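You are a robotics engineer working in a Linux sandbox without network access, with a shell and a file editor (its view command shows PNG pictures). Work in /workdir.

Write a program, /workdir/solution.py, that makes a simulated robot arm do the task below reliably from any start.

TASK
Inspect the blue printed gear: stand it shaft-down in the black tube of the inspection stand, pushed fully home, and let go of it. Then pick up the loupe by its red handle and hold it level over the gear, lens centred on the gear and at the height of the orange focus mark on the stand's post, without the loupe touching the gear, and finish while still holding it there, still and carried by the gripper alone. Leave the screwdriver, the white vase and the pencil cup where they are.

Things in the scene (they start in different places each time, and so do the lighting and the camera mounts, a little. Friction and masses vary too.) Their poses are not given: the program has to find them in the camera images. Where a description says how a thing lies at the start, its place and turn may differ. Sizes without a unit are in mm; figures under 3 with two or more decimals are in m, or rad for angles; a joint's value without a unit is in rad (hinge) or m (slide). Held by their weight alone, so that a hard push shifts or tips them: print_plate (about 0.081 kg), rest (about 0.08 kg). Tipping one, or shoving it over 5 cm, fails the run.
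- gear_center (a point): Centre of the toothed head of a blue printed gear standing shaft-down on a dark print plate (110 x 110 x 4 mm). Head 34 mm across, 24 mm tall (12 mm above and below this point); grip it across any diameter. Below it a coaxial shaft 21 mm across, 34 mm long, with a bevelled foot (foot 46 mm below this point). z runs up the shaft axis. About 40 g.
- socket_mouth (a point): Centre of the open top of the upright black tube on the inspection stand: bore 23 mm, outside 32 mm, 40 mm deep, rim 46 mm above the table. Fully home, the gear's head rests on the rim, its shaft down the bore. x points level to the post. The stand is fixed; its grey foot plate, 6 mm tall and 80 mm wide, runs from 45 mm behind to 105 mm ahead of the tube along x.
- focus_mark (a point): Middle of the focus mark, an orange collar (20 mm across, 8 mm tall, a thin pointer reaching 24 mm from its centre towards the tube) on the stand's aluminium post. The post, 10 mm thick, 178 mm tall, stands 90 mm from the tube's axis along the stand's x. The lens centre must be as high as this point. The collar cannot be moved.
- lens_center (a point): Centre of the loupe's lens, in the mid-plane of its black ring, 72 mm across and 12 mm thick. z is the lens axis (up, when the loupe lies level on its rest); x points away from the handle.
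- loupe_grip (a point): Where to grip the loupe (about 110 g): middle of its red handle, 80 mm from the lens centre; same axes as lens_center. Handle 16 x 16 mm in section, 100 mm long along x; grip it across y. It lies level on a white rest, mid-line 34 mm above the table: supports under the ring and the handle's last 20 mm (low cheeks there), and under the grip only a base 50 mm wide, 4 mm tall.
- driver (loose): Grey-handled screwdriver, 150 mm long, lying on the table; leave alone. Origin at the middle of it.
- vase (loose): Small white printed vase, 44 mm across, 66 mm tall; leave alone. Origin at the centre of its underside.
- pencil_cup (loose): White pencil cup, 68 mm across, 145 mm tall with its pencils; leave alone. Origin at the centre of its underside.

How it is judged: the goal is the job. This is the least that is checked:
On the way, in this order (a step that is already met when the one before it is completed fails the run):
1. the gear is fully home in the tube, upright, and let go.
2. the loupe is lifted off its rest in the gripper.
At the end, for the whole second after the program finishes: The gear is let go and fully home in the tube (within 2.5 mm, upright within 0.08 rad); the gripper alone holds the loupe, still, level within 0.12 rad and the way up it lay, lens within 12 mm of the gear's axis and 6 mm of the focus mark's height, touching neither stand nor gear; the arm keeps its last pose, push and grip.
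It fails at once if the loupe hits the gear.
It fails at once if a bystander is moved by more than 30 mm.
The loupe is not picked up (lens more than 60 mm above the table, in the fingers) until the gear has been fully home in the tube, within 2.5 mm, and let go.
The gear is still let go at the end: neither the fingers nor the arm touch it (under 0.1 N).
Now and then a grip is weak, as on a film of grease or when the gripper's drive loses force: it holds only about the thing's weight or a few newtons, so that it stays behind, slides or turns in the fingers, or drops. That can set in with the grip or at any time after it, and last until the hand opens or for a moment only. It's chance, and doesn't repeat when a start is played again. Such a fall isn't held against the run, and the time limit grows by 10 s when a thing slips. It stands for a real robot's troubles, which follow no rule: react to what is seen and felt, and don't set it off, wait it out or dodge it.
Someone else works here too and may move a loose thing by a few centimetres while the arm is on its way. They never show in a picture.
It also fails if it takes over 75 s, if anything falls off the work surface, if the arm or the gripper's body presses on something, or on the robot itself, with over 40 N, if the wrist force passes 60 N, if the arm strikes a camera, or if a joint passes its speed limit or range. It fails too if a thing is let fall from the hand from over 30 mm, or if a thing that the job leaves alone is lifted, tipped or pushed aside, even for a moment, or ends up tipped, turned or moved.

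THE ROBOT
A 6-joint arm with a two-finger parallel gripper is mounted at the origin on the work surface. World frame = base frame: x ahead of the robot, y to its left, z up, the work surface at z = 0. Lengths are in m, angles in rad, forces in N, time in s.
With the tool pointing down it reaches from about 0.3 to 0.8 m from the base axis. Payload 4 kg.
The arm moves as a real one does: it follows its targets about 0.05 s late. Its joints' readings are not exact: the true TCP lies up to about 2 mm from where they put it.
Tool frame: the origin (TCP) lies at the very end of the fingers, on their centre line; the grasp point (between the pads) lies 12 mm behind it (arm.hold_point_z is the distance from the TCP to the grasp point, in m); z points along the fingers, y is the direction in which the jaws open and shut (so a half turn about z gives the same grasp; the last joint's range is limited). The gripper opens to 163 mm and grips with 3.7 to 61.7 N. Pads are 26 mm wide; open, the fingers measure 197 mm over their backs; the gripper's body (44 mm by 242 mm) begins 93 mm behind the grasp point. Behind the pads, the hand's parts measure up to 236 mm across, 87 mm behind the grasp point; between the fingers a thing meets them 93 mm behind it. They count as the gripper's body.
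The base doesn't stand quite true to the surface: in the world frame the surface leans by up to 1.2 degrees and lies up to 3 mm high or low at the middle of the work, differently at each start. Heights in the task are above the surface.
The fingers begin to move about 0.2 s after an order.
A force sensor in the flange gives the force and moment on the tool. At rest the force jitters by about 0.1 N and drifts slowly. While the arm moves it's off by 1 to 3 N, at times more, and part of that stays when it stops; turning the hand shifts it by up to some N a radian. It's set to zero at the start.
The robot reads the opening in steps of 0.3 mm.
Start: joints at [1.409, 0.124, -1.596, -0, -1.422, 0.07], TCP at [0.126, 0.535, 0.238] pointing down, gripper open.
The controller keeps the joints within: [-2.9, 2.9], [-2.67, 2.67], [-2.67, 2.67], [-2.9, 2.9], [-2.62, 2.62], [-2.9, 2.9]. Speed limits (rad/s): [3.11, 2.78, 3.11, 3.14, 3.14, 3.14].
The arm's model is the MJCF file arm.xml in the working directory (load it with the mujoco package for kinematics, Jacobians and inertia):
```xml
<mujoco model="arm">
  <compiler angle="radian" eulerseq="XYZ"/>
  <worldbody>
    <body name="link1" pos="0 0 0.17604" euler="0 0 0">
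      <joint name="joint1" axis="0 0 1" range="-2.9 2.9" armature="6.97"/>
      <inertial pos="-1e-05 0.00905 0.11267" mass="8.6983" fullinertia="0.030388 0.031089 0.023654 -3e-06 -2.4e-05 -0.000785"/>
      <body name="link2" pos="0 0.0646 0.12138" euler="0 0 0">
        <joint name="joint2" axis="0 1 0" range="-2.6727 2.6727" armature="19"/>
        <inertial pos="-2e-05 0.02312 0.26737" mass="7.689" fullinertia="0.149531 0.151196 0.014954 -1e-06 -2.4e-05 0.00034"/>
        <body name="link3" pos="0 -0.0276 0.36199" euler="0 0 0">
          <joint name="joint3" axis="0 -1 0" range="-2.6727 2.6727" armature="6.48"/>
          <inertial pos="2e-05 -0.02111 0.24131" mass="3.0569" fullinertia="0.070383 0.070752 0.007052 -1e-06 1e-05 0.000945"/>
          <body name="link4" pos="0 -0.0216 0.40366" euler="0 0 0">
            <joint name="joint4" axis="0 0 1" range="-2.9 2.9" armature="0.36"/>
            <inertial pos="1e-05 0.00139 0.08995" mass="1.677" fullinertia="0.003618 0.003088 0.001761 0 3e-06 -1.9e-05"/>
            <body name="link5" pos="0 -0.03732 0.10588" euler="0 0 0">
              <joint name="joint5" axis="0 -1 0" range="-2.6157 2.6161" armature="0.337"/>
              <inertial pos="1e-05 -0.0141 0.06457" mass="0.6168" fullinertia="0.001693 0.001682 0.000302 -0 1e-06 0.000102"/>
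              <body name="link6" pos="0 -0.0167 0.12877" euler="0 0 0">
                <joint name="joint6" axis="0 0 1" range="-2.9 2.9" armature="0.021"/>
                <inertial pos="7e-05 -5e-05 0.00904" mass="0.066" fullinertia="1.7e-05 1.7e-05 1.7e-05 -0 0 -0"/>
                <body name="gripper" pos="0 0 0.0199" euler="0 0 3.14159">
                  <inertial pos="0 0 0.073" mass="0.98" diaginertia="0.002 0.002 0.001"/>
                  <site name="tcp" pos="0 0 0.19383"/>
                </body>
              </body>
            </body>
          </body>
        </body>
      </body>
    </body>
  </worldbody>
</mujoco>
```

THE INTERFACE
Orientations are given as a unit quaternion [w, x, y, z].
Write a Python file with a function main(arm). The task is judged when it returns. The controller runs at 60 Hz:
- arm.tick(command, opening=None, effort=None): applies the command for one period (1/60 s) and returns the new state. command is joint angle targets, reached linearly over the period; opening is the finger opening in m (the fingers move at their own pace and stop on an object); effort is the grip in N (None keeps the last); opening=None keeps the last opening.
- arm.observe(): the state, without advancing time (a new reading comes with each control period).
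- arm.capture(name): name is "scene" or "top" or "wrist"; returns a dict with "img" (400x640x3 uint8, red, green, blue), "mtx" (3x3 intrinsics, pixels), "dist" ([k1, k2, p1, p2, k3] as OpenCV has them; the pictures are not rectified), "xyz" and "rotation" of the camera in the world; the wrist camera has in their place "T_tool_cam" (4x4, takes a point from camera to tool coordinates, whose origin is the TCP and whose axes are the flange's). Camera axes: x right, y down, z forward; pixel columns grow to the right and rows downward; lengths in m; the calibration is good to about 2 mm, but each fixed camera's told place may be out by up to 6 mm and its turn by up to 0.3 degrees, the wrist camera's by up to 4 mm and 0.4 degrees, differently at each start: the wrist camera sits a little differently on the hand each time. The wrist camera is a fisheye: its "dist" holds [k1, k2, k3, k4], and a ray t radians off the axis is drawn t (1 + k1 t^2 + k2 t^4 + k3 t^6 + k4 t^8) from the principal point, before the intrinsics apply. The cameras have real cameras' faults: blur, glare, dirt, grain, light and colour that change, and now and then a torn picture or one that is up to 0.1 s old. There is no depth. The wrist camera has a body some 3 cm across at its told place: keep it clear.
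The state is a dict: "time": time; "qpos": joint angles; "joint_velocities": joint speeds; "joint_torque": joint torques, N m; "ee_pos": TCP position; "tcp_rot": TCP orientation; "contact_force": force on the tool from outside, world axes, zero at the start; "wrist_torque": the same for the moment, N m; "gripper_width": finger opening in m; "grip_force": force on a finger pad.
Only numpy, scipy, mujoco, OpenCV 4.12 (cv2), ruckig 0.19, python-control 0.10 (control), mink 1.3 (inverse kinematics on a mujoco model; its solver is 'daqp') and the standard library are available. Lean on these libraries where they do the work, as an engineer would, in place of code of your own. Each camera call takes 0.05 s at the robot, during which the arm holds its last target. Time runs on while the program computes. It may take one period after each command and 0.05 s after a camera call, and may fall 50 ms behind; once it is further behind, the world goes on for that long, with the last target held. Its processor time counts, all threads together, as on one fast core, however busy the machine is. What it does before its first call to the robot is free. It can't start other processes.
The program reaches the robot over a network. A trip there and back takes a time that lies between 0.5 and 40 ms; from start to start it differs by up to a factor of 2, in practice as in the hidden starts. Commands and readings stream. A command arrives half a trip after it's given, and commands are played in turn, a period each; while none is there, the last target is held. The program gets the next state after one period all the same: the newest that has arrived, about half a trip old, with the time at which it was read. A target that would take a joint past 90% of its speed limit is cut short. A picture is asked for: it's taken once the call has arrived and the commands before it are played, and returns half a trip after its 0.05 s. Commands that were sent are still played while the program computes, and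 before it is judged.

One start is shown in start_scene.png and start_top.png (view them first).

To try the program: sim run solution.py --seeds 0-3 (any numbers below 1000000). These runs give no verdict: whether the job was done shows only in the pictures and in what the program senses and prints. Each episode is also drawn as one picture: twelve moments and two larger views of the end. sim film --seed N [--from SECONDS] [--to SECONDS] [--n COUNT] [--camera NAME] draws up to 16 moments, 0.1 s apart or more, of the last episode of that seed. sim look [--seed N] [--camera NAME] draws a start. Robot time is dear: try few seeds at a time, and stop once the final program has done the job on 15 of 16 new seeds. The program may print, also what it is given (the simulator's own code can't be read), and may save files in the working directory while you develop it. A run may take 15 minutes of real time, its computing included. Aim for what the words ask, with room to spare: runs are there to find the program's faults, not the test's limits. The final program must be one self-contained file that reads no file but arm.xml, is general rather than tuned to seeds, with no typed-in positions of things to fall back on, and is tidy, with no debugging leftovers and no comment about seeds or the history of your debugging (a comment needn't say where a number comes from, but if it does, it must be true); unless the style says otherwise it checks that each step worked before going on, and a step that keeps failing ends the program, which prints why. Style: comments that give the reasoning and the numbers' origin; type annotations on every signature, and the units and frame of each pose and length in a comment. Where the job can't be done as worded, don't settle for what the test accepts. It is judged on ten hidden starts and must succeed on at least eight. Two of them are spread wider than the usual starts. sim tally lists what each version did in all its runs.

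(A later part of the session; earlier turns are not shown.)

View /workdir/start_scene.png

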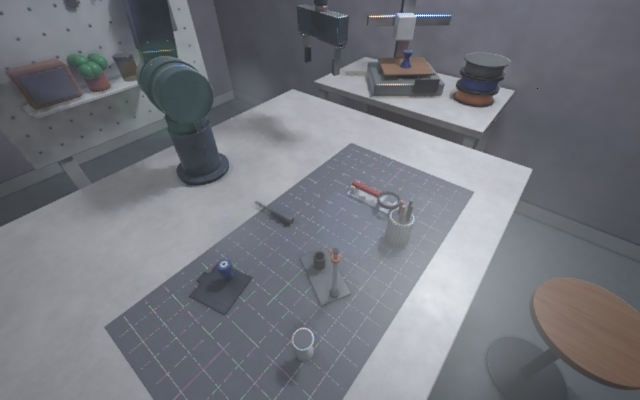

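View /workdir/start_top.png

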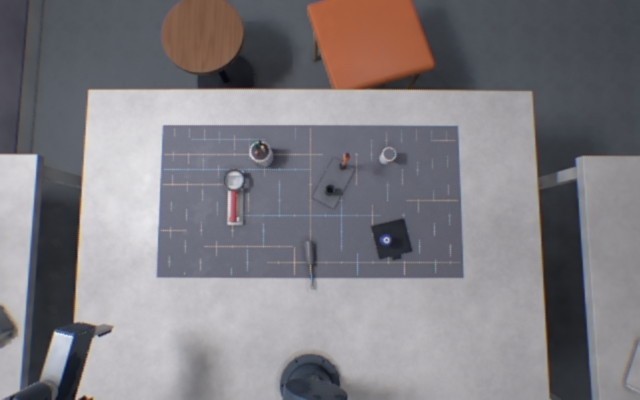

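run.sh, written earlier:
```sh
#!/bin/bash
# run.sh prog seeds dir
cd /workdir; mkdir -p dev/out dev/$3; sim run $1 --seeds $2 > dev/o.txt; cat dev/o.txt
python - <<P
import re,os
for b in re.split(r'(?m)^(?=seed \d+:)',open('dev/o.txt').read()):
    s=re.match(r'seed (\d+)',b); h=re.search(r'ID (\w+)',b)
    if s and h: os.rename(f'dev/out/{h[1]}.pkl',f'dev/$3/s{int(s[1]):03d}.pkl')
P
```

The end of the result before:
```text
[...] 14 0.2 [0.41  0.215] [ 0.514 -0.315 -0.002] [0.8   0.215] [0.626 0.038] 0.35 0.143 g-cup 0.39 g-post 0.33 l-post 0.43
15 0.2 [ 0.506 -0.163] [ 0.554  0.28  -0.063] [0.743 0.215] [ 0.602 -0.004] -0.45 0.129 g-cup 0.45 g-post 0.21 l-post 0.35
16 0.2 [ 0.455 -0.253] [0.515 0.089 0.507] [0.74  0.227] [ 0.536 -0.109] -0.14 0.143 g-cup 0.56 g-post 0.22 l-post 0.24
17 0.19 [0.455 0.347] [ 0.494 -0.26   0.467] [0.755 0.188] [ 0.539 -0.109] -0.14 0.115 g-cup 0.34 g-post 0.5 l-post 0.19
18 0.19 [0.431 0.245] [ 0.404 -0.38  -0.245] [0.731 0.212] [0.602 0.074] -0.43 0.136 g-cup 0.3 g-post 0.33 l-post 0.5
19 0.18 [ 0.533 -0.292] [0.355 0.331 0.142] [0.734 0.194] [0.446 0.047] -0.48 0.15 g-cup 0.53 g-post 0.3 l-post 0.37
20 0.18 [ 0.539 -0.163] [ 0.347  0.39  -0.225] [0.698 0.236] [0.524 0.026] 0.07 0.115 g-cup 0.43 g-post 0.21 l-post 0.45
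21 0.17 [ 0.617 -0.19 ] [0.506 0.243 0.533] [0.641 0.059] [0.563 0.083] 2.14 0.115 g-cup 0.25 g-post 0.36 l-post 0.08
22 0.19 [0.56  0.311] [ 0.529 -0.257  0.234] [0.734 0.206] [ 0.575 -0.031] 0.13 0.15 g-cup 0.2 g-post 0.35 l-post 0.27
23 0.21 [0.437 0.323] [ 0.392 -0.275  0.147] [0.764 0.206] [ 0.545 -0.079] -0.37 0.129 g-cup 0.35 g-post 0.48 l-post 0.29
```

```bash
cd /workdir; dev/run.sh dev/p2.py 0,2,4,6 r | sed 's/array//g'
```

```text
seed 0: ran (37.64 s, 0.44 s of it while the program computed)
  peaks (forces smoothed over 0.04 s; joint_speed as a share of its limit): {'wrist_N': 37.93, 'joint_speed': 0.69}
  printed:
    coarse [0.47  0.305 0.05 ] [ 0.456 -0.185  0.04   0.092  0.     0.   ] [0.701 0.218 0.09 ] Stand(tube=([0.563, 0.038, 0.046]), yaw=-0.41450687458478647, focus=np.float64(0.15000000000000008))
    cal 60 0.0777483442414352 [-2.045 -3.018  0.772  1.246  5.274  1.695] [ 0.002 -0.008  3.611  0.019  3.105 11.968]
    tube [558.054  49.166  46.   ] 0.4037984609603882 [(([0.469, 0.232]), 0.41), (([ 0.383, -0.02 ]), 0.48), (([-0.944, -0.68 ]), 0.47)] [-0.171 -0.021 -1.835]
    collar Stand(tube=([0.558, 0.049, 0.046]), yaw=np.float64(-0.48687205717673726), focus=np.float64(0.1386117807950957)) 0.7592592592592593
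    hub [470.098 308.034  62.   ] 0.7072838544845581 [(([ 0.169, -0.209,  0.67 ]), 0.65), (([0.209, 0.141, 0.67 ]), 0.76)] [470.108 308.046  61.33 ]
    gripped 15.4 [ 0.645  0.04  21.687] 0.77 0.0333 29.997685253620148
    lifted 16.1 [ 2.155 -0.019 21.679] 0.76 0.0333 29.999991059303284
    carried 18.5 [ 2.061 -0.054 21.689] 0.75 0.0333 30.00003755092621
    tube again [0.134 0.521 0.   ] 0.2634822726249695
    insert at 20.0083 [ 1.328 -0.39   1.052 -0.818 -2.147  1.32 ]
    stopped False 22.2917 [  0.764  -0.195 -35.795  -0.02   -1.306   0.396] [  0.      0.    -38.034   0.      0.      0.   ] [-2.417 -4.722 38.533]
    pushed 22.7 [ 1.882 -0.088 21.685] 0.7 0.0333 30.010550916194916
    home [-0.478  0.432 24.   ] 0.7361196875572205
    loupe 0.5767234563827515 [ 450.735 -184.839   23.768   97.968   -0.381   -0.233] [0.854 0.845]
    loupe [ 451.415 -184.956   23.042   94.563  -48.127   -0.874] [0.707 0.81 ]
    gripped 30.4 [ -0.475   0.068 -88.376   0.068] [0.78 1.  ] 0.015984 11.686498671770096 [-0.209 -0.26  -0.046]
    lifted 31.1 [ -0.703   2.5   -13.059   0.078] [0.878 0.929] 0.015651 59.99937951564789 [-0.202 -0.16  -0.062]
    carried 33.6 [ -0.509  -0.018 -45.878   0.19 ] [0.976 0.964] 0.015651 59.99959051609039 [-0.325 -0.145 -0.105]
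    final 34.8 [ 0.016 10.822 88.099  0.137] [0.976 0.714] 0.015651 60.00002682209015 [-0.313 -0.134 -0.1  ]
    final 36.2 [-0.011 10.988 88.987  0.128] [0.976 0.679] 0.015651 59.9998676776886 [-0.322 -0.137 -0.102]
    ID a97397
seed 2: ran (39.32 s, 0.4 s of it while the program computed)
  peaks (forces smoothed over 0.04 s; joint_speed as a share of its limit): {'wrist_N': 32.9, 'joint_speed': 0.69}
  printed:
    coarse [ 0.548 -0.304  0.05 ] [0.486 0.251 0.04  0.191 0.    0.   ] [0.74  0.191 0.09 ] Stand(tube=([ 0.623, -0.046,  0.046]), yaw=-0.44872334401072167, focus=np.float64(0.12200000000000004))
    cal 53 0.06576884890557208 [ 0.001 -3.018 -1.257 -0.102 -3.867  1.007] [ 0.001  0.005 -1.595 -0.018 -2.131 16.961]
    tube [620.54  -46.225  46.   ] 0.30646011233329773 [(([-0.031,  0.191]), 0.35), (([1.558, 0.924]), 0.27), (([-0.597, -0.289]), 0.38)] [ 0.221  0.35  -1.451]
    collar Stand(tube=([ 0.621, -0.046,  0.046]), yaw=np.float64(-0.4237985312858707), focus=np.float64(0.12170355074389673)) 0.8333333333333334
    hub [ 536.824 -310.835   62.   ] 0.7639578580856323 [(([ 0.086,  0.116, -0.449]), 0.76), (([-0.165,  0.129, -0.449]), 0.79)] [ 536.544 -311.252   62.449]
    gripped 16.3 [ 0.913 -0.002 21.983] 0.75 0.033966 3.70747659355402
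    lifted 17.0 [ 1.782 -0.041 21.976] 0.74 0.0333 30.00009298324585
    carried 19.5 [ 1.825 -0.061 21.983] 0.73 0.0333 30.00022530555725
    tube again [0.603 0.197 0.   ] 0.24902650713920593
    insert at 21.2 [ 0.154 -0.492  0.303 -0.9   -0.416  0.291]
    stopped False 23.5 [  0.379  -0.378 -36.563  -0.02   -0.754  -0.286] [  0.      0.    -38.367   0.      0.      0.   ] [-5.08  -5.033 33.25 ]
    pushed 23.9 [ 1.649 -0.08  21.982] 0.73 0.0333 30.022254288196564
    home [-0.665  0.247 24.   ] 0.7802999019622803
    loupe 0.5069987177848816 [477.886 251.388  22.389 189.457  -1.027   0.154] [0.683 1.   ]
    loupe [ 478.987  251.597   18.342  189.719 -123.287    0.09 ] [0.78  0.948]
    gripped 31.8 [ -0.289   0.332 -74.138   0.019] [0.756 0.75 ] 0.015651 59.975019693374634 [-0.101 -0.057 -0.038]
    lifted 32.8 [   0.22    -0.939 -100.909    0.094] [0.805 0.857] 0.015651 59.97464418411255 [-0.014  0.022 -0.027]
    carried 35.3 [ -0.087   2.52  -50.938  -0.027] [0.805 0.786] 0.015651 59.974220395088196 [ 0.01   0.006 -0.029]
    final 36.5 [ -0.125   2.624 -50.388  -0.078] [0.854 0.786] 0.015651 59.97476398944855 [ 0.009  0.011 -0.029]
    final 37.9 [ -0.12    2.481 -52.13   -0.077] [0.854 0.786] 0.015651 59.974626302719116 [ 0.007  0.017 -0.034]
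    ID ab430b
seed 4: ran (39.12 s, 0.34 s of it while the program computed)
  peaks (forces smoothed over 0.04 s; joint_speed as a share of its limit): {'wrist_N': 29.16, 'joint_speed': 0.69}
  printed:
    coarse [ 0.593 -0.325  0.05 ] [0.43  0.17  0.04  0.039 0.    0.   ] [0.761 0.194 0.09 ] Stand(tube=([0.599, 0.083, 0.046]), yaw=-0.4182243295792296, focus=np.float64(0.14300000000000007))
    cal 55 0.09520398684617254 [-0.128  0.46  -0.382  0.135  0.627  2.765] [ 0.064  0.014  8.145 -0.022 14.403 -3.057]
    tube [602.821  78.447  46.   ] 0.36988765001296997 [(([0.151, 1.217]), 0.43), (([ 0.339, -0.277]), 0.44), (([-0.222, -0.571]), 0.37)] [ 0.037  0.166 -2.379]
    collar Stand(tube=([0.603, 0.079, 0.046]), yaw=np.float64(-0.4204028221098898), focus=np.float64(0.146348748263827)) 0.8148148148148148
    hub [ 592.617 -331.552   62.   ] 0.7567943334579468 [(([-0.04 , -0.094,  0.258]), 0.77), (([ 0.08 , -0.041,  0.258]), 0.76)] [ 592.688 -331.719   61.742]
    gripped 16.4 [ 0.588 -0.119 21.851] 0.77 0.0333 29.99820739030838
    lifted 17.1 [ 0.595 -0.122 21.848] 0.77 0.0333 29.998254776000977
    carried 20.1 [ 0.591 -0.161 21.851] 0.78 0.0333 29.99821275472641
    tube again [-0.256 -0.995  0.   ] 0.32535651326179504
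    insert at 21.8333 [ 0.237 -0.498  0.157 -1.422 -0.016  0.713]
    stopped False 24.2333 [  0.136   0.012 -38.734   0.843  -0.385  -0.764] [  0.      0.    -40.367  -0.      0.      0.   ] [-6.119  1.136 29.15 ]
    pushed 24.6 [ 0.515 -0.137 21.851] 0.77 0.0333 29.996495246887207
    home [ 0.279  0.108 24.   ] 0.7437821626663208
    loupe 0.6417549848556519 [428.1   167.265  26.397  41.2     0.193  -0.038] [1. 1.]
    loupe [ 428.791  167.443   19.877   36.186 -112.861    0.029] [1.    0.948]
    gripped 32.0 [ -0.232   1.265 -70.102   0.245] [1. 1.] 0.015651 59.99825477600098 [ 0.143 -0.043 -0.032]
    lifted 33.0 [ -0.199   0.935 -74.597   0.24 ] [0.976 1.   ] 0.015651 59.9978631734848 [ 0.126  0.013 -0.036]
    carried 35.0 [ -0.133   0.342 -89.44    0.12 ] [1.    0.893] 0.015651 59.99844968318939 [ 0.17  -0.031 -0.057]
    final 36.3 [  -0.01    -1.018 -108.976    0.149] [1.    0.821] 0.015651 59.99838888645172 [ 0.172 -0.039 -0.052]
    final 37.7 [  -0.025   -0.927 -108.661    0.142] [1.    0.964] 0.015651 59.99829947948456 [ 0.167 -0.043 -0.049]
    ID 4344c0
seed 6: ran (40.82 s, 0.41 s of it while the program computed)
  peaks (forces smoothed over 0.04 s; joint_speed as a share of its limit): {'wrist_N': 45.68, 'joint_speed': 0.69}
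  printed:
    coarse [0.632 0.296 0.05 ] [ 0.435 -0.396  0.04   0.219  0.     0.   ] [0.779 0.224 0.09 ] Stand(tube=([ 0.455, -0.076,  0.046]), yaw=-0.13255153229667394, focus=np.float64(0.14300000000000007))
    cal 72 0.1769975634245077 [-1.534 -0.8    0.824  0.639  2.108  2.558] [ 0.059 -0.019 12.576  0.039 15.649  4.962]
    tube [455.588 -77.384  46.   ] 0.21183562278747559 [(([-0.286,  0.306]), 0.26), (([ 0.618, -0.07 ]), 0.23), (([-2.504,  1.812]), 0.19)] [-0.763  0.682 -0.169]
    collar Stand(tube=([ 0.455, -0.077,  0.046]), yaw=np.float64(-0.13935680991133986), focus=np.float64(0.14322939184580744)) 0.4074074074074074
    hub [631.026 305.449  62.   ] 0.7274768948554993 [(([ 0.096, -0.241,  0.787]), 0.78), (([0.321, 0.109, 0.787]), 0.75)] [631.137 305.461  61.213]
    gripped 16.7 [ 0.438  0.003 21.751] 0.74 0.0333 29.999071061611176
    lifted 17.4 [ 0.445 -0.017 21.749] 0.74 0.0333 29.99896377325058
    carried 20.4 [ 0.415  0.017 21.751] 0.67 0.0333 29.99912738800049
    tube again [2.477 3.918 0.   ] 0.0914444699883461
    insert at 22.2417 [ 0.334 -0.005  0.416 -0.011 -1.035  0.11 ]
    stopped False 24.6417 [  0.901  -0.44  -38.246   0.126  -1.573  -0.574] [  0.      0.    -40.367   0.      0.      0.   ] [-0.241  0.14  46.724]
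    pushed 25.0 [ 0.308  0.017 21.75 ] 0.66 0.0333 30.010837018489838
    home [ 0.943 -0.385 24.   ] 0.7389711141586304
    loupe 0.5752587914466858 [ 434.834 -393.258   29.446  222.094    0.222    0.053] [0.927 1.   ]
    loupe [ 434.35  -393.392   29.274  222.626   -1.546    0.49 ] [0.976 0.931]
    gripped 33.2 [  0.431   1.926 -76.554   0.077] [1.    0.857] 0.015651 59.98902082443237 [-0.089 -0.058  0.12 ]
    lifted 34.0 [ -0.54   -1.202 -30.115   0.211] [1.    0.893] 0.015651 60.00058829784393 [-0.092 -0.055  0.109]
    carried 36.7 [ -0.432   1.233 -10.926   0.147] [1.    0.893] 0.015651 60.00025391578674 [-0.145 -0.047  0.19 ]
    final 37.9 [ -0.47   -0.091 -28.321   0.187] [1.    0.929] 0.015651 59.99987840652466 [-0.127 -0.043  0.162]
    final 39.4 [ -0.473   1.034 -11.583   0.178] [0.976 0.893] 0.015651 60.000118017196655 [-0.127 -0.045  0.167]
    ID d52776
seed 0 drawn, picture: /workdir/pics/film_35_0.png
seed 2 drawn, picture: /workdir/pics/film_35_2.png
seed 4 drawn, picture: /workdir/pics/film_35_4.png
seed 6 drawn, picture: /workdir/pics/film_35_6.png
4 run
```

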